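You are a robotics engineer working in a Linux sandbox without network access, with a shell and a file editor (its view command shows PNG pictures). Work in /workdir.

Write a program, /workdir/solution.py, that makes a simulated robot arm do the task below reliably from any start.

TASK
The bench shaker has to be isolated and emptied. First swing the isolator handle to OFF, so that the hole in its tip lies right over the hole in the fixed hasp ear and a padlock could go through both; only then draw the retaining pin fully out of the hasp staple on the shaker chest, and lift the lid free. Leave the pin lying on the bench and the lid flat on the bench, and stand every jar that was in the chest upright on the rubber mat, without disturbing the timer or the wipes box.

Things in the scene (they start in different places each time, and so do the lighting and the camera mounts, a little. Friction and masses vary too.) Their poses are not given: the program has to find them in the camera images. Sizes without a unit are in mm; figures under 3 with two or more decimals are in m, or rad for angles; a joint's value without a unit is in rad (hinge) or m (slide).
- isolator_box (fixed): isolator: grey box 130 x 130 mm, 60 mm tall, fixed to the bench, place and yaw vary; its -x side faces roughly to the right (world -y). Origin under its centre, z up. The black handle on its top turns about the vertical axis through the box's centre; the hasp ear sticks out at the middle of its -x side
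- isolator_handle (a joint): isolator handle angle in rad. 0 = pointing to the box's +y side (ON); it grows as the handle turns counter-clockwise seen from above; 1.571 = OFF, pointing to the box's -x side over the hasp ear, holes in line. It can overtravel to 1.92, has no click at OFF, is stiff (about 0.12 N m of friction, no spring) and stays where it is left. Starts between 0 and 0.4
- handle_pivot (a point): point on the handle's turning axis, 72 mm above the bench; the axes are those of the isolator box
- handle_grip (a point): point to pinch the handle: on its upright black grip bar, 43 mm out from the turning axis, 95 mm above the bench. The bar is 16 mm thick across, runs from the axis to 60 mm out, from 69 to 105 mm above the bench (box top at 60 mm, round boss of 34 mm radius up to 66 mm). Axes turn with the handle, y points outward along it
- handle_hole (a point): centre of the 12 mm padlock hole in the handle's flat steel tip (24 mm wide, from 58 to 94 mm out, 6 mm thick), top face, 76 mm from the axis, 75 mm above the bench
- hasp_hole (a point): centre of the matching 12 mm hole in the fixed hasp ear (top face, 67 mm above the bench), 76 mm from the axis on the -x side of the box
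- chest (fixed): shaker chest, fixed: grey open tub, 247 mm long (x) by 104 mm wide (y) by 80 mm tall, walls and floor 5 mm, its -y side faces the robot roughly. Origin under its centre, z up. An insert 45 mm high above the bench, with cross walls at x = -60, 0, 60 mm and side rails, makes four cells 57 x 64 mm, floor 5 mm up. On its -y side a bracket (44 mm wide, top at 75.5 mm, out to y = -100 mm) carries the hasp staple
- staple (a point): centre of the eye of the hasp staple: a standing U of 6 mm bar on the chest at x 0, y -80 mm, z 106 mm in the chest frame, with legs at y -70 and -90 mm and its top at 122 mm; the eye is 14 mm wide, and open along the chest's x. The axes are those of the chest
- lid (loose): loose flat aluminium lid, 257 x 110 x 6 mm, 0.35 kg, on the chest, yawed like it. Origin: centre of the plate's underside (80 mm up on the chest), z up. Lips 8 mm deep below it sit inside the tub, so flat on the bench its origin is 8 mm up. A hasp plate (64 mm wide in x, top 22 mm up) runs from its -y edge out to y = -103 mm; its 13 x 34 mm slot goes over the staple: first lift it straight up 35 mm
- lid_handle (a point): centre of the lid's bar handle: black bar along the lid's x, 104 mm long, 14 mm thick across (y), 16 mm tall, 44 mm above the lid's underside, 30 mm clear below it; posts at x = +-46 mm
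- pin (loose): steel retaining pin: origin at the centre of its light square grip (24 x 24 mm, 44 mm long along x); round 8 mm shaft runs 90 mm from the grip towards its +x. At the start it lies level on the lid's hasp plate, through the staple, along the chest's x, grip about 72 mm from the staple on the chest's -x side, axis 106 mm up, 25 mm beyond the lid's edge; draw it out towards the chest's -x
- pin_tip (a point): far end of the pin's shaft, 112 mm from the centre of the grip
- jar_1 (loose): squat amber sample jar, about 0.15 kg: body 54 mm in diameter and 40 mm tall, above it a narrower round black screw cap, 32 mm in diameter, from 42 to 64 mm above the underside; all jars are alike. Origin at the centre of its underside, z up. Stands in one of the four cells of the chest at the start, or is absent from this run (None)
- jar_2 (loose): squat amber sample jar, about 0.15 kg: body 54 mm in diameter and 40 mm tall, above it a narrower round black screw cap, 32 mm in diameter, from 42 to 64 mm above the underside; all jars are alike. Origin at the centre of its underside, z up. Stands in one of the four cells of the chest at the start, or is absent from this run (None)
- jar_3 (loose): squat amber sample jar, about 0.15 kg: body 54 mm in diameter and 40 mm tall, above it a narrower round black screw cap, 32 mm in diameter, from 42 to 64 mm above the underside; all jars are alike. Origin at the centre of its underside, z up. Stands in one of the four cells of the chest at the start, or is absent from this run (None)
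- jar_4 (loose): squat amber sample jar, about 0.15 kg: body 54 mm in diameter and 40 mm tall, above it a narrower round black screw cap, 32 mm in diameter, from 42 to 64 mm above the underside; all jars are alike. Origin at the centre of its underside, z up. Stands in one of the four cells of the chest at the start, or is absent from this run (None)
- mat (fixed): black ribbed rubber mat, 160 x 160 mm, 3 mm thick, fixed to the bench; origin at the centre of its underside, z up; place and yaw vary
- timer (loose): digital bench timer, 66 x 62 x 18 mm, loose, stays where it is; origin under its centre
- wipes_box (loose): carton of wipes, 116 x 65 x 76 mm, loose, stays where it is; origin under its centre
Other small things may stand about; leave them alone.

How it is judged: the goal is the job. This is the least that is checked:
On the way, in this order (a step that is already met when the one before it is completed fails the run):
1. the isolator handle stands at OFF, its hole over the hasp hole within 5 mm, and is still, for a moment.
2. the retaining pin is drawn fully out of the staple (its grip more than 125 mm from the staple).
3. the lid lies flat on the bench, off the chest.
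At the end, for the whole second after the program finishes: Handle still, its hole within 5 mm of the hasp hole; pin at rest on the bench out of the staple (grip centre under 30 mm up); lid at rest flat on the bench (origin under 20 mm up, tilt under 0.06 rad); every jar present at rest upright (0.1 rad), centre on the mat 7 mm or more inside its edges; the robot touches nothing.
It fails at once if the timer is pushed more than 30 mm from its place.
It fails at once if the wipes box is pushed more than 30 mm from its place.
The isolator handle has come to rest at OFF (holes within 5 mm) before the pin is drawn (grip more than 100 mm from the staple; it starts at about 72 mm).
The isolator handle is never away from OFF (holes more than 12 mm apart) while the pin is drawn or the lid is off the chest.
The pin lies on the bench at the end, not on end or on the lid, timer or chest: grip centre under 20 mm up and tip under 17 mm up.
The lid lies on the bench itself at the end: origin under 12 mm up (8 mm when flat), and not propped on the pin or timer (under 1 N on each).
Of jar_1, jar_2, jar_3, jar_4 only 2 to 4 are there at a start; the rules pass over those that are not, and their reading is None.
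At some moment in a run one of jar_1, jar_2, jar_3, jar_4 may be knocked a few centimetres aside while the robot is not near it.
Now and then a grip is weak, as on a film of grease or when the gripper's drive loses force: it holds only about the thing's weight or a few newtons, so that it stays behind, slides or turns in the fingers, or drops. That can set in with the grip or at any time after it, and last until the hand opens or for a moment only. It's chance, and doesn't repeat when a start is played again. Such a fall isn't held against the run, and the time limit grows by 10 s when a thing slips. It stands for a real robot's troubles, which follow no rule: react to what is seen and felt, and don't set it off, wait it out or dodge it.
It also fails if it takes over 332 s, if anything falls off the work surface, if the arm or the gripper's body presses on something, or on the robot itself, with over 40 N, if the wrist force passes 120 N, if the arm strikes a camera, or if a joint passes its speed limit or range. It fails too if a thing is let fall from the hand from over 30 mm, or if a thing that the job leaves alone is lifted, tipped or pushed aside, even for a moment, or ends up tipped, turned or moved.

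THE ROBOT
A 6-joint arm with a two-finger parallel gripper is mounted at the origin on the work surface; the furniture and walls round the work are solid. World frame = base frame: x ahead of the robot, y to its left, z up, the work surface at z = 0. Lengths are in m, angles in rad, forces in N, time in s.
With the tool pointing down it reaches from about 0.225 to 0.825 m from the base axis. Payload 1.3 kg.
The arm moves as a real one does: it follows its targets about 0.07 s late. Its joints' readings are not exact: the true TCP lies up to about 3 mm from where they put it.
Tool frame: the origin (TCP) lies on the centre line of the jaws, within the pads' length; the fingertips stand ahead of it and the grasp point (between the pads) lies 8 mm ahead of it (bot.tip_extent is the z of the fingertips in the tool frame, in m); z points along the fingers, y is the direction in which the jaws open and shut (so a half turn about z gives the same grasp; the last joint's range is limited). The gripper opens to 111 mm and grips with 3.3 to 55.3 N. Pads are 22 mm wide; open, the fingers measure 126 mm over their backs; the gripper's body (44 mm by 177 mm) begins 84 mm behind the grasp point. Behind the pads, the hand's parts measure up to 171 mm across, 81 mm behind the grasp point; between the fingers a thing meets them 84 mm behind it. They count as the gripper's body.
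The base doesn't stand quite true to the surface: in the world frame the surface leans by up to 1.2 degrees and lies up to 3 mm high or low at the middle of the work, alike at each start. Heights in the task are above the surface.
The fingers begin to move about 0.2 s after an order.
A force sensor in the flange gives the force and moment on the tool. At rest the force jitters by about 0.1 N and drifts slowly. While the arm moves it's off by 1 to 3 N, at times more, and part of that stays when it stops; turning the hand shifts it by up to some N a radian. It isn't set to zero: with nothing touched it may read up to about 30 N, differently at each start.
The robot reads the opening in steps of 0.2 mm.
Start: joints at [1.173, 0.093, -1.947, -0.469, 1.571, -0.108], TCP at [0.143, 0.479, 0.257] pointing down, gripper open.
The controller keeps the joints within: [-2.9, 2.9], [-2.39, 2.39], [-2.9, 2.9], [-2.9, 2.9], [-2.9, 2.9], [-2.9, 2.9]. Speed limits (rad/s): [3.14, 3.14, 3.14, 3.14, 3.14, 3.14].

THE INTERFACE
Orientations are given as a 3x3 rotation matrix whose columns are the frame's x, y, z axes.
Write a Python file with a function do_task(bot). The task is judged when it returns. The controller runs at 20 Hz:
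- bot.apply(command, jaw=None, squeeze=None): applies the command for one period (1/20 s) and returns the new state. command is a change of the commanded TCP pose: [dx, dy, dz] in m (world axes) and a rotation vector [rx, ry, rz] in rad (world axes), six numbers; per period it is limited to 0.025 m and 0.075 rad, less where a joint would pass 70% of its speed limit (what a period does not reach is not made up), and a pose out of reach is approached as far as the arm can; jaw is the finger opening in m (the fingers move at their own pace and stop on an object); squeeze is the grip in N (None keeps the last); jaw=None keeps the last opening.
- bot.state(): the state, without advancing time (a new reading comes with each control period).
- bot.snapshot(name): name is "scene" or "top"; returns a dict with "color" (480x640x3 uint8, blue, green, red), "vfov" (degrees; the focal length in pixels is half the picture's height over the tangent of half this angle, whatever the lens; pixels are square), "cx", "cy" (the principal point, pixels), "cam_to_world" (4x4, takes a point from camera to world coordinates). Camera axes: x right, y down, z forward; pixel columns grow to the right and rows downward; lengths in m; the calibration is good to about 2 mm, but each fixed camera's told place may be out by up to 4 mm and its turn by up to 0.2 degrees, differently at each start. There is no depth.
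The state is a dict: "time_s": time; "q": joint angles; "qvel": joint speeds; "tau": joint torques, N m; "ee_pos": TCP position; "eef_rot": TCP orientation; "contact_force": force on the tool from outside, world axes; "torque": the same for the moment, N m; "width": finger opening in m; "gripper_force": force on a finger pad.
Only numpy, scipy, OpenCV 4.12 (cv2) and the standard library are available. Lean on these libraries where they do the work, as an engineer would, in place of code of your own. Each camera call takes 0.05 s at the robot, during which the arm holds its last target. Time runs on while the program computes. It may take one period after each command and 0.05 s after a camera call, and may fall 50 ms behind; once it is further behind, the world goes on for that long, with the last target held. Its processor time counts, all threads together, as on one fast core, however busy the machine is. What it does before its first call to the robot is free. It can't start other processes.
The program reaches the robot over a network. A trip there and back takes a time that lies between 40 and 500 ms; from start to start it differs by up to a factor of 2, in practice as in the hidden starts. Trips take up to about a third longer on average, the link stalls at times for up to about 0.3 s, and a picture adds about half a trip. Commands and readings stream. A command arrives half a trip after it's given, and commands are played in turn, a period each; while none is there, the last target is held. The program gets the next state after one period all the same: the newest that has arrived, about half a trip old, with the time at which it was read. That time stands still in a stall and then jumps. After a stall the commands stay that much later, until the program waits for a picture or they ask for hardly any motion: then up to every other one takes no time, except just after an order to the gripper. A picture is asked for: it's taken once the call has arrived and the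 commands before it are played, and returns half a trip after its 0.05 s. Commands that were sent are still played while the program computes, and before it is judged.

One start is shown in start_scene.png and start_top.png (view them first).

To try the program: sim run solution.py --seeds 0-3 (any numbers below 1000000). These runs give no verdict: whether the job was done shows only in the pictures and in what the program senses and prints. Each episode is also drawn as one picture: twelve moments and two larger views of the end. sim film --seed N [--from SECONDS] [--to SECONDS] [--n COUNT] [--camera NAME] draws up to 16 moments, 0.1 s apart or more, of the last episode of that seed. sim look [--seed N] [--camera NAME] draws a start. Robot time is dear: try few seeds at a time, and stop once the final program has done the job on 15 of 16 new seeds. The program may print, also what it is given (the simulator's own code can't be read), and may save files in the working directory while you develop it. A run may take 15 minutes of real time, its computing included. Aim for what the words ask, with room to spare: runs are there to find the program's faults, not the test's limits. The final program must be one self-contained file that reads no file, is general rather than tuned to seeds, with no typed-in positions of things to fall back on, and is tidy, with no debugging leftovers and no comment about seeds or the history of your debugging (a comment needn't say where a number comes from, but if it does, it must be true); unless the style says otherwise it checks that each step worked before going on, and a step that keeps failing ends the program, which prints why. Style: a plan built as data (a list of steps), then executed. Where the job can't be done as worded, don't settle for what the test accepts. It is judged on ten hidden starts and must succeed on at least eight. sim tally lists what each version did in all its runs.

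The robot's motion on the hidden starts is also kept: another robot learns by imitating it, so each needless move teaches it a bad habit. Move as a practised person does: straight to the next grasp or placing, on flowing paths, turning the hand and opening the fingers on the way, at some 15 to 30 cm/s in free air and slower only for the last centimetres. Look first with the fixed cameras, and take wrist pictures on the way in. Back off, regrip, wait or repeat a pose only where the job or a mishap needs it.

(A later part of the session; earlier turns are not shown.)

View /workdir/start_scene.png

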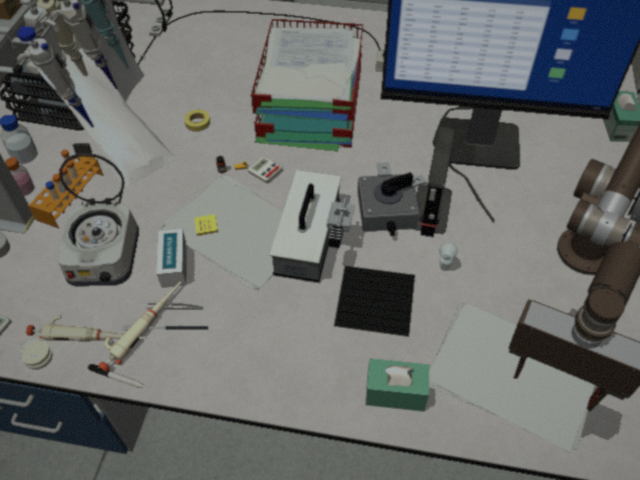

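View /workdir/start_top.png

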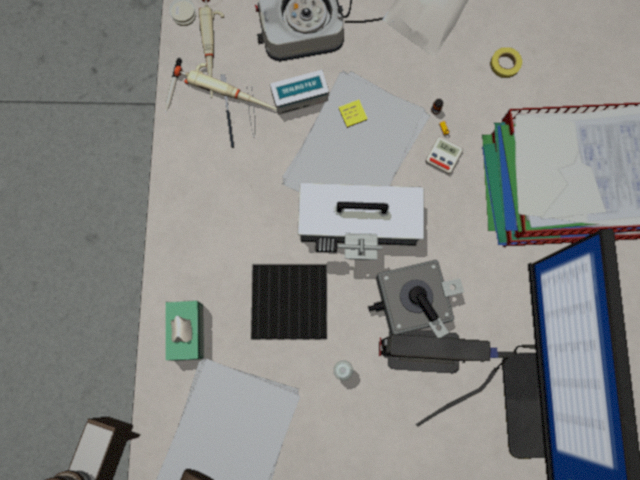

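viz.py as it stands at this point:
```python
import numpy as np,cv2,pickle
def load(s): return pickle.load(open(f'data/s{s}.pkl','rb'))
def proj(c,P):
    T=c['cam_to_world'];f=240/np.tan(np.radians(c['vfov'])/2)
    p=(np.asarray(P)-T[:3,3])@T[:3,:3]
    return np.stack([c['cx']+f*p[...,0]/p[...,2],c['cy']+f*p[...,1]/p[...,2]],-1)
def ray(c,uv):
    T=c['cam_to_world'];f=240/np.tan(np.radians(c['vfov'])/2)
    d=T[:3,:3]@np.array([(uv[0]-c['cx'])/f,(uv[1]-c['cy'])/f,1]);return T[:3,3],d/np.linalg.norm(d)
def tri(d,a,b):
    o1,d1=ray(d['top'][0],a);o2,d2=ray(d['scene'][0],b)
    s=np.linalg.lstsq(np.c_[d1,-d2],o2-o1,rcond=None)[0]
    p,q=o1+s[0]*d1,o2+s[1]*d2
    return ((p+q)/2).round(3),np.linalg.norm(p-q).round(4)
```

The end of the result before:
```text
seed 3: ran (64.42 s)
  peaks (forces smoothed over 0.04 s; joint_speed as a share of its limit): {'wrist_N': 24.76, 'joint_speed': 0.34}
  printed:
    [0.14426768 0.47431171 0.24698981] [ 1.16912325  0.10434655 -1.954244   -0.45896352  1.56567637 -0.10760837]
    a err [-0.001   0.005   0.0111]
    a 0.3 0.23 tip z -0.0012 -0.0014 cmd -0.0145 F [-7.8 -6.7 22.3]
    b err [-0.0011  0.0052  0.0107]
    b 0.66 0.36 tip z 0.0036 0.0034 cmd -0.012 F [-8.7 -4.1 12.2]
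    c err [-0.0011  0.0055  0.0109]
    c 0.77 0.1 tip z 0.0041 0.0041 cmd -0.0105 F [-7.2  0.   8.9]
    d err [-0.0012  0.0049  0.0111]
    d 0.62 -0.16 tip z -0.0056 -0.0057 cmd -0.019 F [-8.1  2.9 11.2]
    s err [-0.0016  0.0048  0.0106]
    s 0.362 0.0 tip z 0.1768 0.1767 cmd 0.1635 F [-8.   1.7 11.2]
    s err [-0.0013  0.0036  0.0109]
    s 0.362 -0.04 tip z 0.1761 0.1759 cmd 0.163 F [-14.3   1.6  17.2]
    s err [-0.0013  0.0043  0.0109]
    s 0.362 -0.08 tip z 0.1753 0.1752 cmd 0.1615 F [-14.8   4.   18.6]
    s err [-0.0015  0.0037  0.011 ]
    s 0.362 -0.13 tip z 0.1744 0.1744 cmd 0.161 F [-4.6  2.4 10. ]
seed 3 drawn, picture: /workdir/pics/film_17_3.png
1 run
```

```bash
cd /workdir; python3 -c "import matplotlib; print(matplotlib.__version__)"; python3 - <<'E'
from viz import *
np.set_printoptions(precision=4,suppress=True,linewidth=200)
log,pics=pickle.load(open('data/probe.pkl','rb'))
for i,(p,s,t) in enumerate(log[:135]):
    if i<14 or i%2==0: print(i,t,round(s['time_s'],3),p,s['ee_pos'],s['eef_rot'][:,2],s['contact_force'].round(1),s['width'])
print()
for i,(p,s,t) in enumerate(log):
    if t=='touchb' and s['ee_pos'][2]<0.026: print(i,t,round(s['time_s'],3),p,s['ee_pos'],s['contact_force'].round(1),s['torque'].round(2))
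cv2.imwrite('a.png',np.vstack([np.hstack([p[1]['color'],p[2]['color']]) for p in pics]))
E
```

View /workdir/a.png

View /workdir/pics/film_17_3.png

```text
0 init 0.0 [0. 0. 0.] [0.1443 0.4745 0.2474] [-0.0064 -0.0273 -0.9996] [6.2 0.1 0.8] 0.111078
1 init 0.033 [0. 0. 0.] [0.1446 0.475  0.2482] [-0.0048 -0.0254 -0.9997] [6.4 0.1 1.8] 0.111078
2 init 0.092 [0. 0. 0.] [0.144  0.4737 0.2459] [-0.008  -0.0316 -0.9995] [ 5.9 -1.3 -1.8] 0.111078
3 init 0.142 [0. 0. 0.] [0.1443 0.4744 0.2472] [-0.0063 -0.0279 -0.9996] [ 5.5 -0.5  0.7] 0.111078
4 init 0.192 [0. 0. 0.] [0.1443 0.4747 0.2477] [-0.006  -0.0264 -0.9996] [ 6.2 -0.1  2. ] 0.111078
5 init 0.242 [0. 0. 0.] [0.144  0.4737 0.2459] [-0.008  -0.0314 -0.9995] [ 5.4  0.1 -1.9] 0.111078
6 init 0.283 [0. 0. 0.] [0.1443 0.4744 0.2471] [-0.0065 -0.0282 -0.9996] [ 5.8  0.  -0.4] 0.11051699999999999
7 init 0.333 [0. 0. 0.] [0.1443 0.4747 0.2477] [-0.0059 -0.0265 -0.9996] [5.8 0.1 1.2] 0.105655
8 init 0.392 [0. 0. 0.] [0.1441 0.4738 0.246 ] [-0.0077 -0.0311 -0.9995] [ 5.9 -0.5 -2. ] 0.09761399999999999
9 init 0.425 [0. 0. 0.] [0.1443 0.4743 0.247 ] [-0.0066 -0.0285 -0.9996] [ 6.1  0.3 -1.2] 0.092565
10 move 0.483 [0.1446 0.4739 0.247 ] [0.1443 0.4746 0.2475] [-0.0061 -0.0272 -0.9996] [ 6.2 -0.8  0.9] 0.083589
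11 move 0.542 [0.1457 0.4727 0.247 ] [0.1441 0.4739 0.2462] [-0.0075 -0.0307 -0.9995] [ 5.8 -0.6 -1.2] 0.074239
12 move 0.592 [0.1475 0.4707 0.2471] [0.1444 0.4747 0.2477] [-0.0059 -0.0267 -0.9996] [5.6 0.2 0.7] 0.066385
13 move 0.642 [0.1499 0.468  0.2471] [0.1442 0.4743 0.247 ] [-0.0067 -0.0286 -0.9996] [6.3 0.1 0.2] 0.058344
14 move 0.692 [0.1529 0.4647 0.2472] [0.1441 0.474  0.2464] [-0.0076 -0.0301 -0.9995] [ 6.  -0.6 -1.2] 0.05049
16 move 0.792 [0.1605 0.4562 0.2473] [0.1439 0.4748 0.2503] [-0.0149 -0.0144 -0.9998] [ 4.9  0.7 -1.3] 0.034595
18 move 0.883 [0.1699 0.4457 0.2475] [0.1472 0.4706 0.2531] [-0.0063 -0.0094 -0.9999] [ 6.   0.7 -0.6] 0.020009
20 move 0.983 [0.1807 0.4335 0.2477] [0.1545 0.4626 0.2548] [-0.0042 -0.0051 -1.    ] [ 6.2  0.5 -0.5] 0.0046749999999999995
22 move 1.083 [0.1928 0.42   0.2479] [0.1654 0.4514 0.2551] [ 0.0011 -0.0059 -1.    ] [ 5.7 -0.5 -1.8] 0.000561
24 move 1.175 [0.2056 0.4057 0.2482] [0.1741 0.4412 0.2555] [-0.0045 -0.001  -1.    ] [ 5.7 -0.3 -0.4] 0.000374
26 move 1.283 [0.2188 0.3909 0.2484] [0.1855 0.4282 0.2559] [-0.0073  0.0032 -1.    ] [ 6.   0.  -0.7] 0.000374
28 move 1.392 [0.2321 0.376  0.2487] [0.1988 0.4132 0.2563] [-0.0084  0.007  -0.9999] [5.  0.2 1. ] 0.000374
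30 move 1.492 [0.2452 0.3614 0.2489] [0.2124 0.3985 0.2566] [-0.0077  0.0093 -0.9999] [ 6.   0.3 -1.5] 0.000374
32 move 1.583 [0.2576 0.3474 0.2492] [0.225  0.3847 0.257 ] [-0.0063  0.0109 -0.9999] [ 4.4 -0.4  0.8] 0.000374
34 move 1.692 [0.2691 0.3346 0.2494] [0.2403 0.368  0.2573] [-0.0016  0.0096 -1.    ] [7.3 1.  1.1] 0.000374
36 move 1.783 [0.2793 0.3232 0.2496] [0.2524 0.3548 0.2576] [-0.0004  0.0107 -0.9999] [ 6.   0.  -0.7] 0.000374
38 move 1.892 [0.2878 0.3136 0.2498] [0.2655 0.3406 0.258 ] [-0.0007  0.0137 -0.9999] [ 6.2 -0.7 -2.1] 0.000374
40 move 1.992 [0.2944 0.3063 0.2499] [0.2765 0.3287 0.2584] [-0.0007  0.0162 -0.9999] [ 5.8  0.8 -0.3] 0.000374
42 move 2.092 [0.2985 0.3016 0.25  ] [0.2865 0.318  0.2587] [-0.0006  0.0183 -0.9998] [ 5.2 -0.3  0. ] 0.000374
44 move 2.183 [0.3  0.3  0.25] [0.2932 0.3107 0.2589] [-0.0007  0.0201 -0.9998] [ 5.2  0.2 -0.7] 0.000374
46 move 2.283 [0.3    0.2976 0.2466] [0.2978 0.3056 0.2592] [-0.0007  0.0218 -0.9998] [ 6.2 -0.3 -0.1] 0.000374
48 move 2.375 [0.3    0.2912 0.2374] [0.2993 0.304  0.2596] [-0.0014  0.0247 -0.9997] [ 5.8 -0.1 -0.3] 0.000374
50 move 2.458 [0.3    0.2819 0.2241] [0.2988 0.3032 0.2585] [-0.0027  0.0261 -0.9997] [5.5 0.1 0.5] 0.000374
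52 move 2.592 [0.3    0.2708 0.2083] [0.2967 0.2981 0.2486] [-0.0021  0.0278 -0.9996] [ 6.4  0.2 -1.3] 0.000374
54 move 2.667 [0.3    0.2592 0.1917] [0.2946 0.2938 0.24  ] [-0.0079  0.0377 -0.9993] [ 6.4  0.8 -2.2] 0.000374
56 move 2.783 [0.3    0.2481 0.1759] [0.2959 0.2801 0.2244] [ 0.0021  0.0337 -0.9994] [ 5.9 -0.9  0.3] 0.000374
58 move 2.883 [0.3    0.2388 0.1626] [0.2961 0.268  0.2079] [ 0.0031  0.0314 -0.9995] [ 5.4 -0.6 -0.5] 0.000374
60 move 2.992 [0.3    0.2324 0.1534] [0.2963 0.2558 0.1907] [ 0.0032  0.0307 -0.9995] [ 5.5 -0.1 -0.3] 0.000374
62 move 3.083 [0.3  0.23 0.15] [0.2963 0.247  0.178 ] [ 0.0028  0.0301 -0.9995] [ 3.9 -0.2 -1.2] 0.000374
64 move 3.167 [0.3    0.23   0.1456] [0.2965 0.2407 0.1692] [ 0.0022  0.0298 -0.9996] [ 5.5  0.2 -0.6] 0.000374
66 move 3.275 [0.3   0.23  0.134] [0.2975 0.2356 0.1632] [ 0.0018  0.0298 -0.9996] [ 5.4  0.4 -0.9] 0.000374
68 move 3.383 [0.3    0.23   0.1174] [0.3    0.2347 0.1597] [ 0.0055  0.0323 -0.9995] [ 5.2 -0.6  0.6] 0.000374
70 move 3.483 [0.3   0.23  0.098] [0.2997 0.2349 0.1488] [ 0.0035  0.0319 -0.9995] [5.8 0.5 1. ] 0.000374
72 move 3.575 [0.3    0.23   0.0781] [0.2996 0.2351 0.1343] [ 0.003   0.0317 -0.9995] [4.6 0.7 0.9] 0.000374
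74 move 3.683 [0.3    0.23   0.0598] [0.2995 0.2352 0.1137] [ 0.0021  0.0311 -0.9995] [6.4 0.1 0.9] 0.000374
76 move 3.775 [0.3    0.23   0.0454] [0.2995 0.2352 0.0952] [ 0.0014  0.0307 -0.9995] [ 6.2 -0.4  0.7] 0.000374
78 move 3.892 [0.3    0.23   0.0371] [0.2994 0.2351 0.0733] [ 0.0003  0.03   -0.9995] [ 5.6  0.4 -0.2] 0.000374
80 hold 3.992 [0.3   0.23  0.036] [0.2992 0.235  0.0583] [-0.0007  0.0295 -0.9996] [ 6.4 -0.7 -0.2] 0.000374
82 hold 4.083 [0.3   0.23  0.036] [0.299  0.2349 0.0497] [-0.0015  0.029  -0.9996] [ 5.1  0.3 -0. ] 0.000374
84 hold 4.183 [0.3   0.23  0.036] [0.2992 0.235  0.0473] [-0.0004  0.0296 -0.9996] [ 5.9  0.1 -0.6] 0.000374
86 hold 4.283 [0.3   0.23  0.036] [0.2993 0.2351 0.0474] [ 0.0003  0.0303 -0.9995] [5.6 0.1 0.2] 0.000374
88 hold 4.383 [0.3   0.23  0.036] [0.2991 0.235  0.0472] [-0.0002  0.03   -0.9995] [ 5.3 -0.4  0.2] 0.000374
90 toucha 4.483 [0.3    0.23   0.0355] [0.2989 0.2349 0.0469] [-0.0009  0.0297 -0.9996] [ 5.3 -0.   0.4] 0.000374
92 toucha 4.575 [0.3    0.23   0.0345] [0.2988 0.2349 0.0468] [-0.0013  0.0294 -0.9996] [5.3 0.  0.3] 0.000374
94 toucha 4.683 [0.3    0.23   0.0335] [0.2988 0.2349 0.0464] [-0.0012  0.0296 -0.9996] [ 5.5 -0.   0.3] 0.000374
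96 toucha 4.783 [0.3    0.23   0.0325] [0.2987 0.2348 0.0452] [-0.0019  0.0293 -0.9996] [ 5.4 -0.3  0.1] 0.000374
98 toucha 4.858 [0.3    0.23   0.0315] [0.2986 0.2348 0.0444] [-0.002   0.0293 -0.9996] [5.5 0.5 0.2] 0.000374
100 toucha 4.983 [0.3    0.23   0.0305] [0.2986 0.2348 0.0432] [-0.002   0.0293 -0.9996] [ 5.1  0.2 -0.5] 0.000374
102 toucha 5.092 [0.3    0.23   0.0295] [0.2986 0.2348 0.0421] [-0.002   0.0292 -0.9996] [ 6.1 -0.4  0. ] 0.000374
104 toucha 5.192 [0.3    0.23   0.0285] [0.2986 0.2348 0.0411] [-0.002   0.0292 -0.9996] [ 6.   0.2 -0. ] 0.000374
106 toucha 5.283 [0.3    0.23   0.0275] [0.2986 0.2348 0.0402] [-0.002   0.0292 -0.9996] [ 5.9  0.1 -0.8] 0.000374
108 toucha 5.375 [0.3    0.23   0.0265] [0.2986 0.2348 0.0392] [-0.002   0.0293 -0.9996] [ 5.9 -0.1 -0.2] 0.000374
110 toucha 5.475 [0.3    0.23   0.0255] [0.2986 0.2348 0.0382] [-0.002   0.0293 -0.9996] [ 5.8 -0.  -0.3] 0.000374
112 toucha 5.592 [0.3    0.23   0.0245] [0.2986 0.2348 0.0371] [-0.002   0.0293 -0.9996] [ 6.1  0.1 -0.1] 0.000374
114 toucha 5.675 [0.3    0.23   0.0235] [0.2986 0.2348 0.0362] [-0.002   0.0293 -0.9996] [ 6.4 -0.2  0.3] 0.000374
116 toucha 5.783 [0.3    0.23   0.0225] [0.2986 0.2348 0.0352] [-0.002   0.0293 -0.9996] [ 6.3 -0.4  0.1] 0.000374
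118 toucha 5.875 [0.3    0.23   0.0215] [0.2986 0.2348 0.0342] [-0.002   0.0293 -0.9996] [ 5.9  0.3 -0.3] 0.000374
120 toucha 5.975 [0.3    0.23   0.0205] [0.2986 0.2348 0.0332] [-0.002   0.0293 -0.9996] [ 6.2  0.1 -0.2] 0.000374
122 toucha 6.092 [0.3    0.23   0.0195] [0.2986 0.2348 0.0321] [-0.002   0.0292 -0.9996] [5.7 0.3 0.1] 0.000374
124 toucha 6.175 [0.3    0.23   0.0185] [0.2986 0.2348 0.0312] [-0.002   0.0293 -0.9996] [5.8 0.1 0.4] 0.000374
126 toucha 6.292 [0.3    0.23   0.0175] [0.2986 0.2348 0.0301] [-0.002   0.0293 -0.9996] [5.9 0.2 0.4] 0.000374
128 toucha 6.383 [0.3    0.23   0.0165] [0.2986 0.2348 0.0292] [-0.002   0.0293 -0.9996] [6.1 0.2 0.1] 0.000374
130 toucha 6.483 [0.3    0.23   0.0155] [0.2986 0.2348 0.0282] [-0.002   0.0293 -0.9996] [5.7 0.  0.6] 0.000374
132 toucha 6.583 [0.3    0.23   0.0145] [0.2986 0.2348 0.0272] [-0.002   0.0293 -0.9996] [5.6 0.4 0.6] 0.000374
134 toucha 6.692 [0.3    0.23   0.0135] [0.2986 0.2348 0.0261] [-0.002   0.0293 -0.9996] [5.5 0.6 0.4] 0.000374

315 touchb 15.742 [0.66  0.36  0.011] [0.6587 0.3644 0.0253] [ 6.8 -0.1 -0.1] [-0.03 -0.07 -0.05]
316 touchb 15.792 [0.66   0.36   0.0105] [0.6586 0.3644 0.0247] [ 6.6 -0.1  0. ] [-0.04 -0.07 -0.05]
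317 touchb 15.825 [0.66 0.36 0.01] [0.6587 0.3644 0.0244] [ 6.4 -0.6  0.2] [-0.04 -0.08 -0.06]
318 touchb 15.883 [0.66   0.36   0.0095] [0.6587 0.3645 0.0239] [ 6.  -0.4  0.1] [-0.04 -0.06 -0.06]
319 touchb 15.942 [0.66  0.36  0.009] [0.6588 0.3645 0.0234] [ 6.1 -0.4  0.2] [-0.04 -0.06 -0.05]
320 touchb 15.983 [0.66   0.36   0.0085] [0.6587 0.3645 0.0229] [ 6.3 -1.   0.4] [-0.04 -0.07 -0.05]
321 touchb 16.042 [0.66  0.36  0.008] [0.6588 0.3645 0.0227] [ 4.5 -1.   0.7] [-0.11  0.09 -0.05]
322 touchb 16.092 [0.66   0.36   0.0075] [0.6591 0.3647 0.0226] [ 4.3 -0.8  1.9] [-0.14  0.13 -0.05]
323 touchb 16.125 [0.66  0.36  0.007] [0.6591 0.3647 0.0226] [ 3.8 -1.3  2.8] [-0.22  0.31 -0.04]
324 touchb 16.183 [0.66  0.36  0.007] [0.6592 0.3647 0.0225] [ 2.5 -2.2  4.8] [-0.35  0.57 -0.06]
325 touchb 16.242 [0.66  0.36  0.007] [0.6592 0.3648 0.0225] [ 0.3 -2.8  7.4] [-0.58  1.06 -0.06]
326 touchb 16.283 [0.66  0.36  0.007] [0.6593 0.3648 0.0225] [ 0.3 -3.1  7.9] [-0.59  1.05 -0.05]
327 touchb 16.325 [0.66  0.36  0.007] [0.6594 0.3648 0.0225] [-1.7 -3.7  9.6] [-0.73  1.37 -0.06]
328 touchb 16.383 [0.66  0.36  0.007] [0.6594 0.3648 0.0225] [-3.  -4.6 10.9] [-0.91  1.71 -0.04]
329 touchb 16.433 [0.66  0.36  0.007] [0.6596 0.3649 0.0225] [-1.6 -3.4  7.9] [-0.66  1.14 -0.04]
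330 touchb 16.483 [0.66  0.36  0.007] [0.66   0.3651 0.0224] [-2.6 -4.  12. ] [-0.84  1.64 -0.04]
331 touchb 16.533 [0.66  0.36  0.007] [0.66   0.3652 0.0224] [-3.1 -4.2 11.9] [-0.9   1.67 -0.05]
Traceback (most recent call last):
  File "<string>", line 1, in <module>
    import matplotlib; print(matplotlib.__version__)
    ^^^^^^^^^^^^^^^^^
ModuleNotFoundError: No module named 'matplotlib'
```

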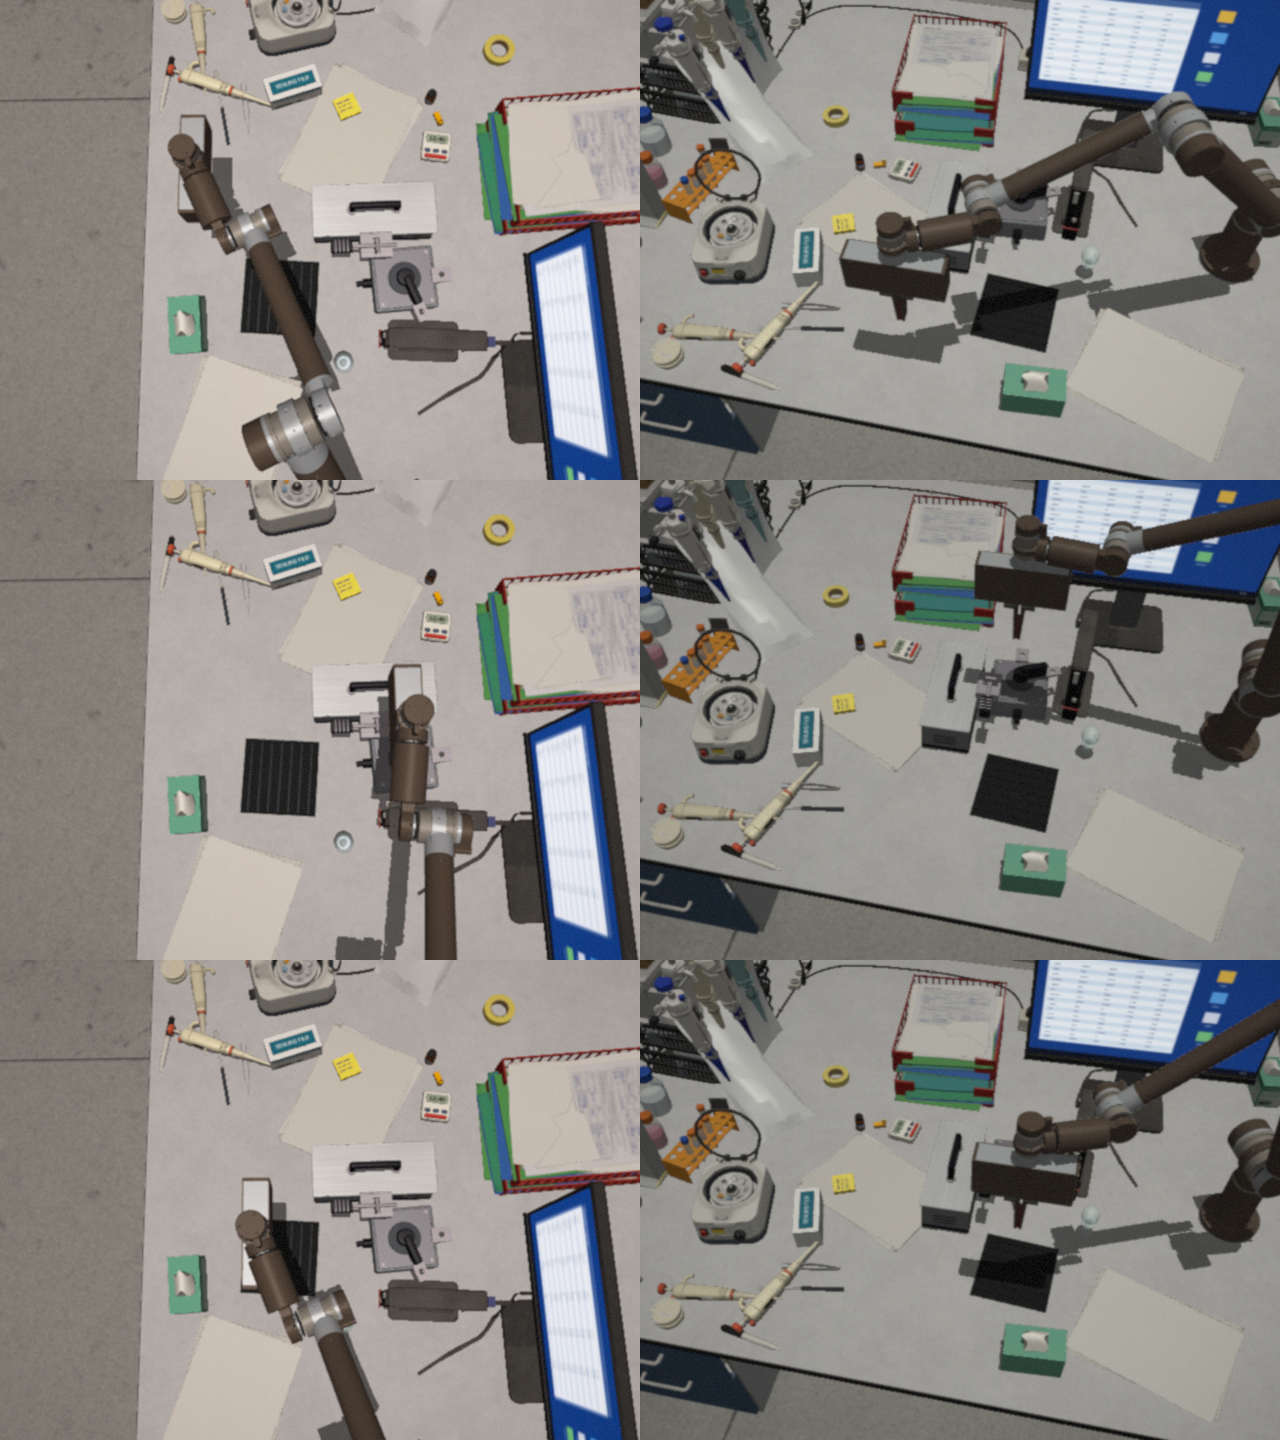

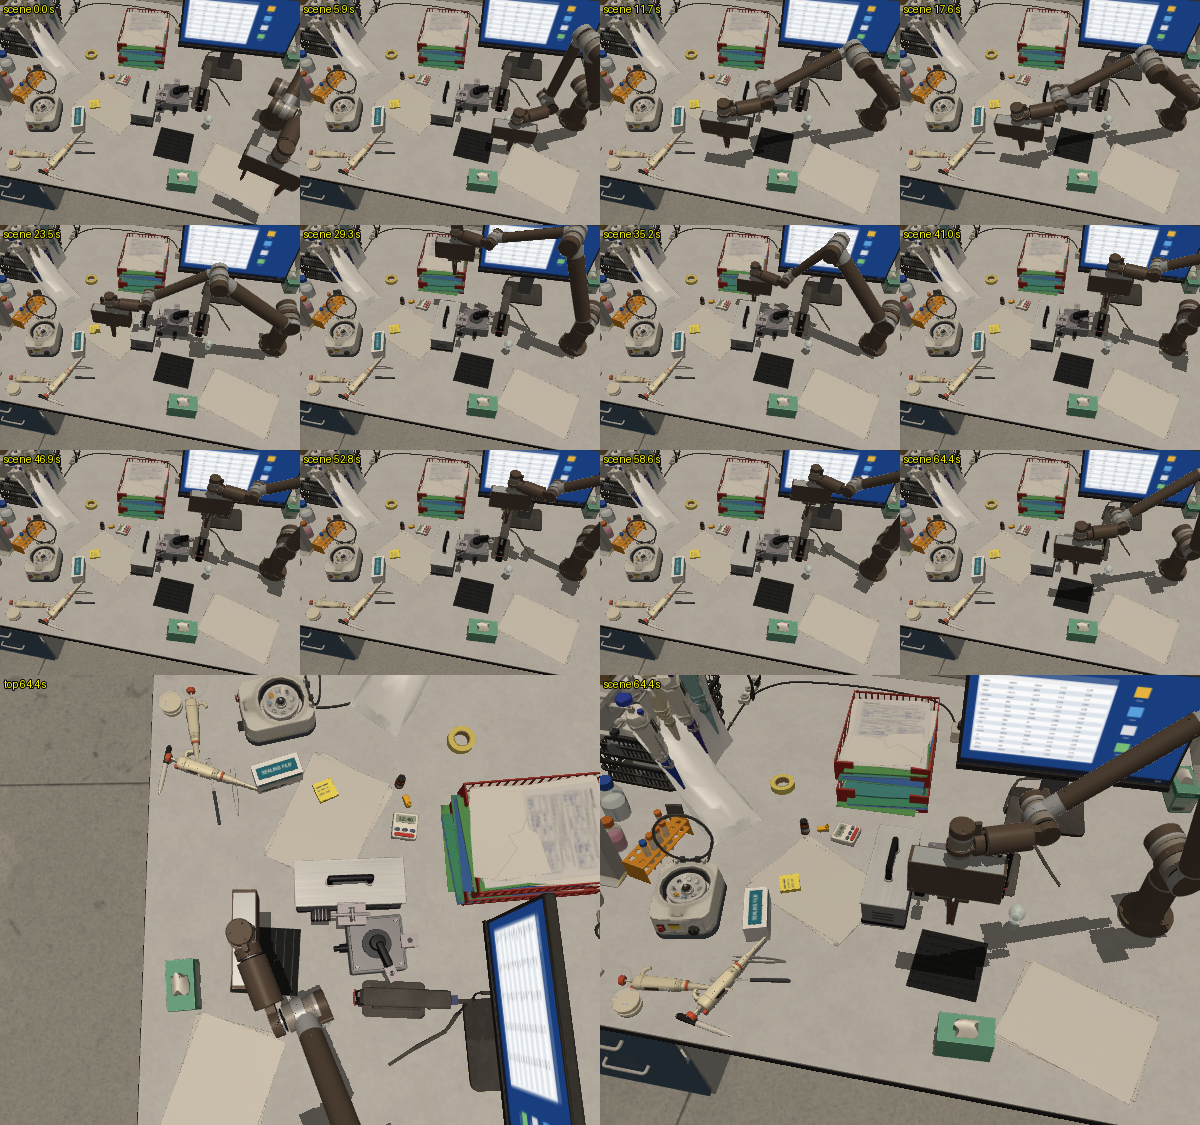

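```bash
cd /workdir; cat > p1_geom.py <<'E'
from collections import namedtuple
from dataclasses import dataclass
from itertools import product
from typing import Callable

import cv2
import numpy as np
from scipy.optimize import least_squares
from scipy.spatial.transform import Rotation, Slerp

cv2.setNumThreads(1)

# ---------------------------------------------------------------- frames
# All planning is done in the bench frame, whose z = 0 is the leaning work surface.
BENCH_PLANE = (0.0071, 0.0171, -0.0076)     # world z = a x + b y + c, found by touch
UP = np.array([0.0, 0.0, 1.0])


def frame(x=0.0, y=0.0, z=0.0, yaw=0.0):
    c, s = np.cos(yaw), np.sin(yaw)
    return np.array([[c, -s, 0, x], [s, c, 0, y], [0, 0, 1, z], [0, 0, 0, 1.0]])


def turn(rotvec):
    T = np.eye(4)
    T[:3, :3] = cv2.Rodrigues(np.array(rotvec, float))[0]
    return T


def carry(T, points):
    return np.asarray(points, float) @ T[:3, :3].T + T[:3, 3]


def wrap(angle, period=2 * np.pi):
    return (angle + period / 2) % period - period / 2


BENCH_TO_WORLD = frame(z=BENCH_PLANE[2]) @ turn([BENCH_PLANE[1], -BENCH_PLANE[0], 0])
WORLD_TO_BENCH = np.linalg.inv(BENCH_TO_WORLD)


class StepFailed(Exception):
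    """A step did not have its intended effect."""


# ---------------------------------------------------------------- shapes of the things
# A thing is a list of prisms in its own frame, each with a rough grey level (0 to 1).
Solid = namedtuple("Solid", "bottom top shade")
BLACK, AMBER, DARK, GREY, BENCH, STEEL, LIGHT = 0.08, 0.2, 0.27, 0.43, 0.65, 0.68, 0.78


def prism(outline, z0, z1, shade):
    ends = [np.c_[outline, np.full(len(outline), z)] / 1000 for z in (z0, z1)]
    return Solid(*ends, shade)


def box(x0, x1, y0, y1, z0, z1, shade):
    return prism([(x0, y0), (x1, y0), (x1, y1), (x0, y1)], z0, z1, shade)


def disc(x, y, radius, z0, z1, shade):
    a = np.linspace(0, 2 * np.pi, 20, endpoint=False)
    return prism(np.c_[x + radius * np.cos(a), y + radius * np.sin(a)], z0, z1, shade)


MAT = [box(-80, 80, -80, 80, 0, 3, BLACK)]
ISOLATOR = [box(-65, 65, -65, 65, 0, 60, GREY), disc(0, 0, 34, 60, 66, DARK),
            box(-96, -62, -17, 17, 63, 67, STEEL)]
HANDLE = [box(-12, 12, 58, 94, 69, 75, STEEL), disc(0, 0, 18, 69, 104, BLACK),
          box(-8, 8, 0, 60, 69, 105, BLACK)]
CHEST = [box(-123.5, 123.5, -52, 52, 0, 80, DARK)]
LID = [box(-128.5, 128.5, -55, 55, 0, 6, LIGHT), box(-32, 32, -103, -49, 18, 22, STEEL),
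       disc(-46, 0, 6, 6, 36, BLACK), disc(46, 0, 6, 6, 36, BLACK),
       box(-52, 52, -7, 7, 36, 52, BLACK)]
PIN = [box(22, 112, -4, 4, -3, 3, STEEL), box(-22, 22, -12, 12, -12, 12, BLACK)]
JAR = [disc(0, 0, 27, 0, 40, AMBER), disc(0, 0, 16, 42, 64, BLACK)]


def placed(shape, T):
    return [Solid(carry(T, s.bottom), carry(T, s.top), s.shade) for s in shape]

E
cat > p2_vision.py <<'E'

# ---------------------------------------------------------------- vision
class View:
    """One picture and its camera, in the bench frame."""

    def __init__(self, shot, correction=np.zeros(6)):
        self.color = shot["color"]
        self.grey = cv2.cvtColor(self.color, cv2.COLOR_BGR2GRAY).astype(np.float32)
        self.focal = self.grey.shape[0] / 2 / np.tan(np.radians(shot["vfov"]) / 2)
        self.centre = np.array([shot["cx"], shot["cy"]]) - 0.5
        self.told = WORLD_TO_BENCH @ shot["cam_to_world"]
        self.correct(correction)

    def correct(self, correction):
        """Shift and turn the camera from its told place."""
        self.pose = self.told @ turn(correction[3:])
        self.pose[:3, 3] += correction[:3]

    def project(self, points):
        p = (points - self.pose[:3, 3]) @ self.pose[:3, :3]
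        return self.centre + self.focal * p[..., :2] / p[..., 2:]

    def locate(self, pixel, z):
        """The point at height z that is seen at this pixel."""
        ray = self.pose[:3, :3] @ np.r_[(np.asarray(pixel) - self.centre) / self.focal, 1]
        return self.pose[:3, 3] + ray * (z - self.pose[2, 3]) / ray[2]

    def sample(self, pixels, image=None):
        uv = np.asarray(pixels, np.float32)
        return cv2.remap(self.grey if image is None else image, uv[..., 0], uv[..., 1],
                         cv2.INTER_LINEAR, borderMode=cv2.BORDER_REPLICATE)


def faces(view, solids):
    """Outlines to paint, lowest solid first: (solid's index, vertex indices, pixels, shade)."""
    out = []
    for i in sorted(range(len(solids)), key=lambda i: solids[i].top[:, 2].max()):
        s = solids[i]
        uv = view.project(np.vstack([s.bottom, s.top])).astype(np.float32)
        n = len(s.bottom)
        whole = cv2.convexHull(uv, returnPoints=False).ravel()
        out.append((i, whole, uv[whole], s.shade if s.shade == BLACK else 0.65 * s.shade))
        if s.shade != BLACK:
            top = n + cv2.convexHull(uv[n:], returnPoints=False).ravel()
            out.append((i, top, uv[top], s.shade))
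    return out


def paint(outlines, margin, zoom=4):
    """Image of face numbers (0: background) at `zoom` times the resolution, and its corner."""
    uv = np.vstack([f[2] for f in outlines])
    corner = np.floor(uv.min(0)) - margin
    size = (np.ceil(uv.max(0)) + margin + 1 - corner).astype(int)
    labels = np.zeros(size[::-1] * zoom, np.uint8)
    for k, f in enumerate(outlines):
        fine = (f[2] - corner + 0.5) * zoom - 0.5
        cv2.fillConvexPoly(labels, np.round(fine * 16).astype(np.int32), k + 1, shift=4)
    return labels, corner, np.array([BENCH] + [f[3] for f in outlines], np.float32)


def match(view, solids, anchor, reach, shrink=1):
    """Slide a drawing of the solids over the picture, up to `reach` metres from where they are.

    Returns the best correlation and where the point `anchor` then lies.
    """
    labels, corner, shades = paint(faces(view, solids), margin=4, zoom=2)
    size = (labels.shape[1] // 2, labels.shape[0] // 2)
    drawing = cv2.resize(shades[labels], size, interpolation=cv2.INTER_AREA)
    drawing = cv2.GaussianBlur(drawing, (0, 0), 0.8)
    mask = cv2.dilate((labels[::2, ::2] > 0).astype(np.float32), np.ones((7, 7)))
    slack = reach * view.focal / np.linalg.norm(view.pose[:3, 3] - anchor)
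    limit = np.array(view.grey.shape[::-1])
    lo = np.clip(corner - slack, 0, limit - size).astype(int)
    hi = np.clip(corner + size + slack + 1, size, limit).astype(int)
    images = [view.grey[lo[1]:hi[1], lo[0]:hi[0]], drawing, mask]
    if shrink > 1:
        images = [cv2.resize(m, None, fx=1 / shrink, fy=1 / shrink, interpolation=cv2.INTER_AREA)
                  for m in images]
    scores = cv2.matchTemplate(*images[:2], cv2.TM_CCOEFF_NORMED, mask=images[2])
    _, score, _, at = cv2.minMaxLoc(np.nan_to_num(scores, posinf=0, neginf=0))
    return score, view.locate(view.project(anchor) + lo + shrink * np.array(at) - corner, anchor[2])


def search(view, build, near, reach, options, z, shrink=1):
    """Best (score, [x, y, *option]) for the solids build(x, y, *option) around `near`."""
    found = []
    for option in options:
        score, at = match(view, build(near[0], near[1], *option), np.r_[near[:2], z], reach, shrink)
        found.append((score, np.r_[at[:2], option]))
    return max(found, key=lambda f: f[0])


def find_edges(view, solids, reach):
    """Look for the solids' visible edges within `reach` pixels of where they are expected.

    Returns for each edge point its two vertices, its share between them, its normal in the
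    picture, the distance of the edge seen along that normal, and a weight.
    """
    outlines = faces(view, solids)
    labels, corner, shades = paint(outlines, margin=6)
    first = np.cumsum([0] + [2 * len(s.top) for s in solids])
    rows = []
    for k, (i, index, uv, _) in enumerate(outlines):
        side = np.roll(uv, -1, 0) - uv
        length = np.linalg.norm(side, axis=1) + 1e-9
        along = np.arange(1.0, length.sum(), 2.0)
        j = np.searchsorted(np.cumsum(length), along).clip(max=len(uv) - 1)
        share = (along - (np.cumsum(length) - length)[j]) / length[j]
        normal = np.c_[side[j, 1], -side[j, 0]] / length[j, None]
        rows.append(np.c_[first[i] + index[j], first[i] + np.roll(index, -1)[j], share, normal,
                          uv[j] + share[:, None] * side[j], np.full(len(j), k + 1)])
    rows = np.vstack(rows)

    def across(rows, offsets):
        return rows[:, None, 5:7] + np.asarray(offsets)[:, None] * rows[:, None, 3:5]

    fine = ((across(rows, [-1.8, -0.6, 0.6, 1.8]) - corner + 0.5) * 4).astype(int)
    label = labels[fine[..., 1], fine[..., 0]]
    shade = shades[label]
    contrast = shade[:, 2] - shade[:, 1]
    clean = ((label[:, 1] == rows[:, 7]) & (label[:, 2] < label[:, 1])
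             & (shade[:, 0] == shade[:, 1]) & (shade[:, 2] == shade[:, 3]) & (abs(contrast) > 0.1))
    rows, contrast, outside = rows[clean], contrast[clean], label[clean, 2]
    if not len(rows):
        return np.zeros((0, 7))
    offsets = np.arange(-reach - 1, reach + 1.01, 0.5)
    profile = view.sample(across(rows, offsets))
    slope = profile[:, 2:] - profile[:, :-2]
    offsets = offsets[1:-1]
    either = (outside == 0) & (abs(contrast) < 0.3)        # a shadow can reverse a weak contrast
    slope = np.where(either[:, None], abs(slope), slope * np.sign(contrast)[:, None])
    peaks = (slope[:, 1:-1] >= slope[:, :-2]) & (slope[:, 1:-1] > slope[:, 2:])
    merit = peaks * slope[:, 1:-1] * np.exp(-0.5 * (offsets[1:-1] / reach) ** 2)
    best = merit.argmax(1) + 1
    before, peak, after = (slope[np.arange(len(rows)), best + d] for d in (-1, 0, 1))
    offset = offsets[best] + 0.25 * (before - after) / np.minimum(before - 2 * peak + after, -1e-3)
    seen = (rows[:, 5:7] * rows[:, 3:5]).sum(1) + offset
    return np.c_[rows[:, :5], seen, np.minimum(peak / 25, 1)][merit.max(1) > 5]


def fit(views, build, guess, spread, reaches=(3, 2, 1.5)):
    """Refine the parameters of the solids build(parameters) until their edges fit the pictures."""
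    guess = values = np.array(guess, float)
    for reach in reaches:
        solids = build(values)
        edges = [find_edges(view, solids, reach) for view in views]

        def misfit(values):
            vertices = np.vstack([end for s in build(values) for end in s[:2]])
            parts = []
            for view, e in zip(views, edges):
                a, b = vertices[e[:, 0].astype(int)], vertices[e[:, 1].astype(int)]
                uv = view.project(a + e[:, 2:3] * (b - a))
                parts.append(((uv * e[:, 3:5]).sum(1) - e[:, 5]) * e[:, 6])
            return np.concatenate(parts)

        base = misfit(values)
        nudges = np.diag(0.01 * np.asarray(spread))
        gain = np.array([misfit(values + d) - base for d in nudges]).T / 0.01
        start = (values - guess) / spread

        def loss(z):
            """Cauchy loss on the edges, squares on the prior."""
            rho = np.array([np.log1p(z), 1 / (1 + z), -1 / (1 + z) ** 2])
            rho[:, len(base):] = z[len(base):], np.ones(len(start)), np.zeros(len(start))
            return rho

        system = np.vstack([gain, np.eye(len(start))])
        step = least_squares(lambda d: np.r_[base, start] + system @ d, np.zeros(len(start)),
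                             lambda d: system.copy(), loss=loss, f_scale=0.2 * reach, max_nfev=12).x
        values = values + step * spread
    build(values)
    return values


LID_SEAT, PIN_SEAT = 0.080, np.array([-0.072, -0.080, 0.106])
WORK_CENTRE, WORK_REACH = np.array([0.53, 0.08]), 0.22     # the part of the bench that is searched


def mat_solids(x, y, yaw):
    return placed(MAT, frame(x, y, 0, yaw))


def isolator_solids(x, y, yaw, angle):
    return placed(ISOLATOR, frame(x, y, 0, yaw)) + placed(HANDLE, frame(x, y, 0, yaw + angle))


def closed_chest_solids(x, y, yaw, pin_x=PIN_SEAT[0], pin_y=PIN_SEAT[1]):
    T = frame(x, y, 0, yaw)
    return (placed(CHEST, T) + placed(LID, T @ frame(z=LID_SEAT))
            + placed(PIN, T @ frame(pin_x, pin_y, PIN_SEAT[2])))


def find_fixture(view, name, build, spans, z):
    """Coarse pose of a fixture whose angles lie within the given (middle, half range) spans."""
    rough = product(*[mid + half * np.array([-0.67, 0, 0.67]) for mid, half in spans])
    _, pose = search(view, build, WORK_CENTRE, WORK_REACH, rough, z, shrink=3)
    fine = product(*[np.linspace(mid - half, mid + half, 7) for mid, half in spans])
    score, pose = search(view, build, pose, 0.02, fine, z)
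    if score < 0.5:
        raise StepFailed(f"the {name} is not in the picture")
    return pose


def survey(views):
    """Fit mat, isolator, closed chest and both cameras' errors to the first two pictures."""
    top = views[0]
    guess = np.r_[find_fixture(top, "mat", mat_solids, [(0, 0.6)], 0.0),
                  find_fixture(top, "isolator", isolator_solids, [(np.pi / 2, 0.36), (0.2, 0.2)], 0.07),
                  find_fixture(top, "chest", closed_chest_solids, [(-np.pi / 2, 0.3)], 0.1),
                  PIN_SEAT[:2], np.zeros(12)]
    spread = np.r_[0.02, 0.02, 0.2, 0.02, 0.02, 0.2, 0.2, 0.02, 0.02, 0.2, 0.01, 0.003,
                   ([0.002] * 3 + [0.0015] * 3) * 2]

    def build(v):
        for view, correction in zip(views, v[12:].reshape(2, 6)):
            view.correct(correction)
        return mat_solids(*v[:3]) + isolator_solids(*v[3:7]) + closed_chest_solids(*v[7:12])

    return fit(views, build, guess, spread, reaches=(5, 3, 2, 1.5, 1.5))
E
cat > t1.py <<'E'
import time,pickle,sys
exec(open('p1_geom.py').read()+open('p2_vision.py').read())
np.set_printoptions(precision=4,suppress=True,linewidth=200)
def overlay(view,solids,x0,y0,w,h,k=5):
    im=cv2.resize(view.color[y0:y0+h,x0:x0+w],None,fx=k,fy=k,interpolation=cv2.INTER_CUBIC)
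    V=np.vstack([e for s in solids for e in s[:2]]); e=find_edges(view,solids,1.5)
    a,b=V[e[:,0].astype(int)],V[e[:,1].astype(int)];uv=view.project(a+e[:,2:3]*(b-a))
    r=e[:,5]-(uv*e[:,3:5]).sum(1)
    for p,n,d in zip(uv,e[:,3:5],r):
        f=lambda p:tuple(np.round((p-[x0,y0]+.5)*k-.5).astype(int))
        cv2.line(im,f(p),f(p+n*d*3),(0,0,255),1);cv2.circle(im,f(p),1,(0,255,0),-1)
    return im
if __name__=='__main__':
  res={}
  for s in range(16):
    d=pickle.load(open(f'data/s{s}.pkl','rb'));t=time.process_time()
    vs=[View(d['top'][0]),View(d['scene'][0])];v=survey(vs);res[s]=v
    print(s,round(time.process_time()-t,2),v[:12],(v[12:]*1000).round(1))
    if s==11:
        so=mat_solids(*v[:3]) + isolator_solids(*v[3:7]) + closed_chest_solids(*v[7:12])
        cv2.imwrite('a.png',np.hstack([overlay(vs[0],so,240,160,240,200,4),overlay(vs[1],so,250,140,240,200,4)]))
  pickle.dump(res,open('data/res.pkl','wb'))
  print(np.mean(list(res.values()),0),np.std(list(res.values()),0))
E
OMP_NUM_THREADS=1 python3 t1.py
```

View /workdir/a.png

```text
0 0.32 [ 0.4552  0.2378 -0.0366  0.4666 -0.0417  1.4498  0.222   0.6345  0.0315 -1.6882 -0.0723 -0.0782] [-2.3 -0.4  3.1 -1.6  0.4 -0.   2.5  0.5  2.9  1.8 -1.9 -0.1]
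1 0.33 [ 0.4597  0.2064 -0.1191  0.4894 -0.0652  1.4548  0.0952  0.628   0.0256 -1.486  -0.0714 -0.0793] [ 1.  -0.7  3.7  1.2  0.6 -0.2 -1.1  0.8  1.9  0.5  0.9  0.1]
2 0.31 [ 0.46    0.2393  0.0937  0.4913 -0.0421  1.5817  0.2377  0.6304  0.0361 -1.671  -0.0742 -0.0786] [-1.   0.6  1.2 -0.6 -0.5  0.3  1.  -0.7  3.6  2.6 -0.6 -0.5]
3 0.33 [ 0.455   0.2271 -0.0667  0.4859 -0.0339  1.6491  0.3309  0.627   0.0273 -1.5485 -0.0705 -0.0815] [ 0.6 -0.2  3.3  0.6  0.1 -0.2 -0.6  0.3  2.5  1.3  0.7  0.1]
4 0.33 [ 0.4565  0.2164  0.0458  0.4788 -0.0635  1.5634  0.3114  0.6394  0.0428 -1.6733 -0.0711 -0.0786] [ 0.8 -0.9  2.7  0.7  0.5 -0.8 -0.8  1.   1.5  0.4  0.9  0.7]
5 0.31 [ 0.4627  0.2078  0.048   0.4808 -0.0567  1.4572  0.196   0.6409  0.0568 -1.6257 -0.0763 -0.0788] [ 1.  -1.2  4.7  0.8  0.8 -0.5 -1.1  1.3  2.5  0.6  1.2  0.1]
6 0.29 [ 0.4662  0.2056 -0.0325  0.4796 -0.0343  1.5934  0.1251  0.6375  0.034  -1.5997 -0.0714 -0.0792] [ 0.5 -0.3  2.1  0.6  0.3 -0.  -0.6  0.4  2.   1.   0.4 -0. ]
7 0.3 [ 0.4543  0.1931 -0.0833  0.4644 -0.0665  1.3884  0.1307  0.6354  0.0627 -1.6352 -0.0715 -0.0783] [-1.1 -0.5  2.6 -0.9  0.6  0.3  1.2  0.6  3.8  2.4 -0.7 -0.7]
8 0.3 [ 0.4621  0.2356  0.1072  0.4758 -0.0737  1.5428  0.2951  0.632   0.0659 -1.5033 -0.076  -0.0881] [ 1.2 -0.6  3.7  1.   0.4  0.2 -1.3  0.6  2.1  0.7  1.1 -0.4]
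9 0.3 [ 0.4532  0.2431 -0.0665  0.4804 -0.0356  1.3026  0.1585  0.6433  0.0347 -1.5063 -0.0761 -0.0788] [-1.8 -0.1  3.3 -1.2  0.1 -0.1  1.9  0.1  3.4  2.  -1.4  0.1]
10 0.3 [ 0.4513  0.2078  0.0337  0.4903 -0.0444  1.3524  0.355   0.642   0.03   -1.655  -0.0737 -0.0782] [-0.3 -0.4  3.6 -0.3  0.4 -0.1  0.3  0.4  2.5  1.3  0.2 -0.3]
11 0.31 [ 0.4471  0.2369 -0.1136  0.4871 -0.0573  1.6689  0.0785  0.6218  0.0423 -1.6807 -0.069  -0.0786] [ 0.2 -0.6  2.8  0.4  0.3  0.3 -0.2  0.6  1.4  0.4  0.2 -0.4]
12 0.3 [ 0.45    0.2404  0.0221  0.4874 -0.0665  1.723   0.194   0.6284  0.0648 -1.6486 -0.0701 -0.0787] [-0.1 -1.6  2.4 -0.   1.1 -0.5  0.1  1.7  2.5  0.7  0.2  0.2]
13 0.33 [ 0.454   0.1967  0.0368  0.4804 -0.049   1.7154  0.1967  0.6408  0.0598 -1.6278 -0.0707 -0.0791] [-1.  -0.7  1.9 -0.8  0.5 -0.3  1.   0.7  2.3  1.3 -0.6  0.2]
14 0.33 [ 0.452   0.238  -0.0739  0.4882 -0.0268  1.7159  0.0834  0.6412  0.0401 -1.4829 -0.0735 -0.0794] [ 0.7 -0.9  2.1  0.9  0.6  0.2 -0.8  0.9  2.5  1.1  0.7 -0.5]
15 0.34 [ 0.4517  0.2052 -0.0382  0.4648 -0.0633  1.377   0.175   0.6356  0.0601 -1.6814 -0.0734 -0.0784] [-0.6 -0.9  2.6 -0.1  0.7  0.5  0.7  1.   2.8  1.1 -0.6 -0.8]
[ 0.4557  0.2211 -0.0152  0.4807 -0.0513  1.5335  0.1991  0.6349  0.0447 -1.6071 -0.0726 -0.0795 -0.0001 -0.0006  0.0029  0.0001  0.0004 -0.0001  0.0001  0.0006  0.0025  0.0012  0.0001 -0.0001] [0.005  0.0172 0.069  0.0087 0.0141 0.135  0.0854 0.0062 0.0141 0.0733 0.0022 0.0024 0.001  0.0005 0.0008 0.0008 0.0003 0.0003 0.0011 0.0005 0.0006 0.0007 0.0009 0.0004]
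```

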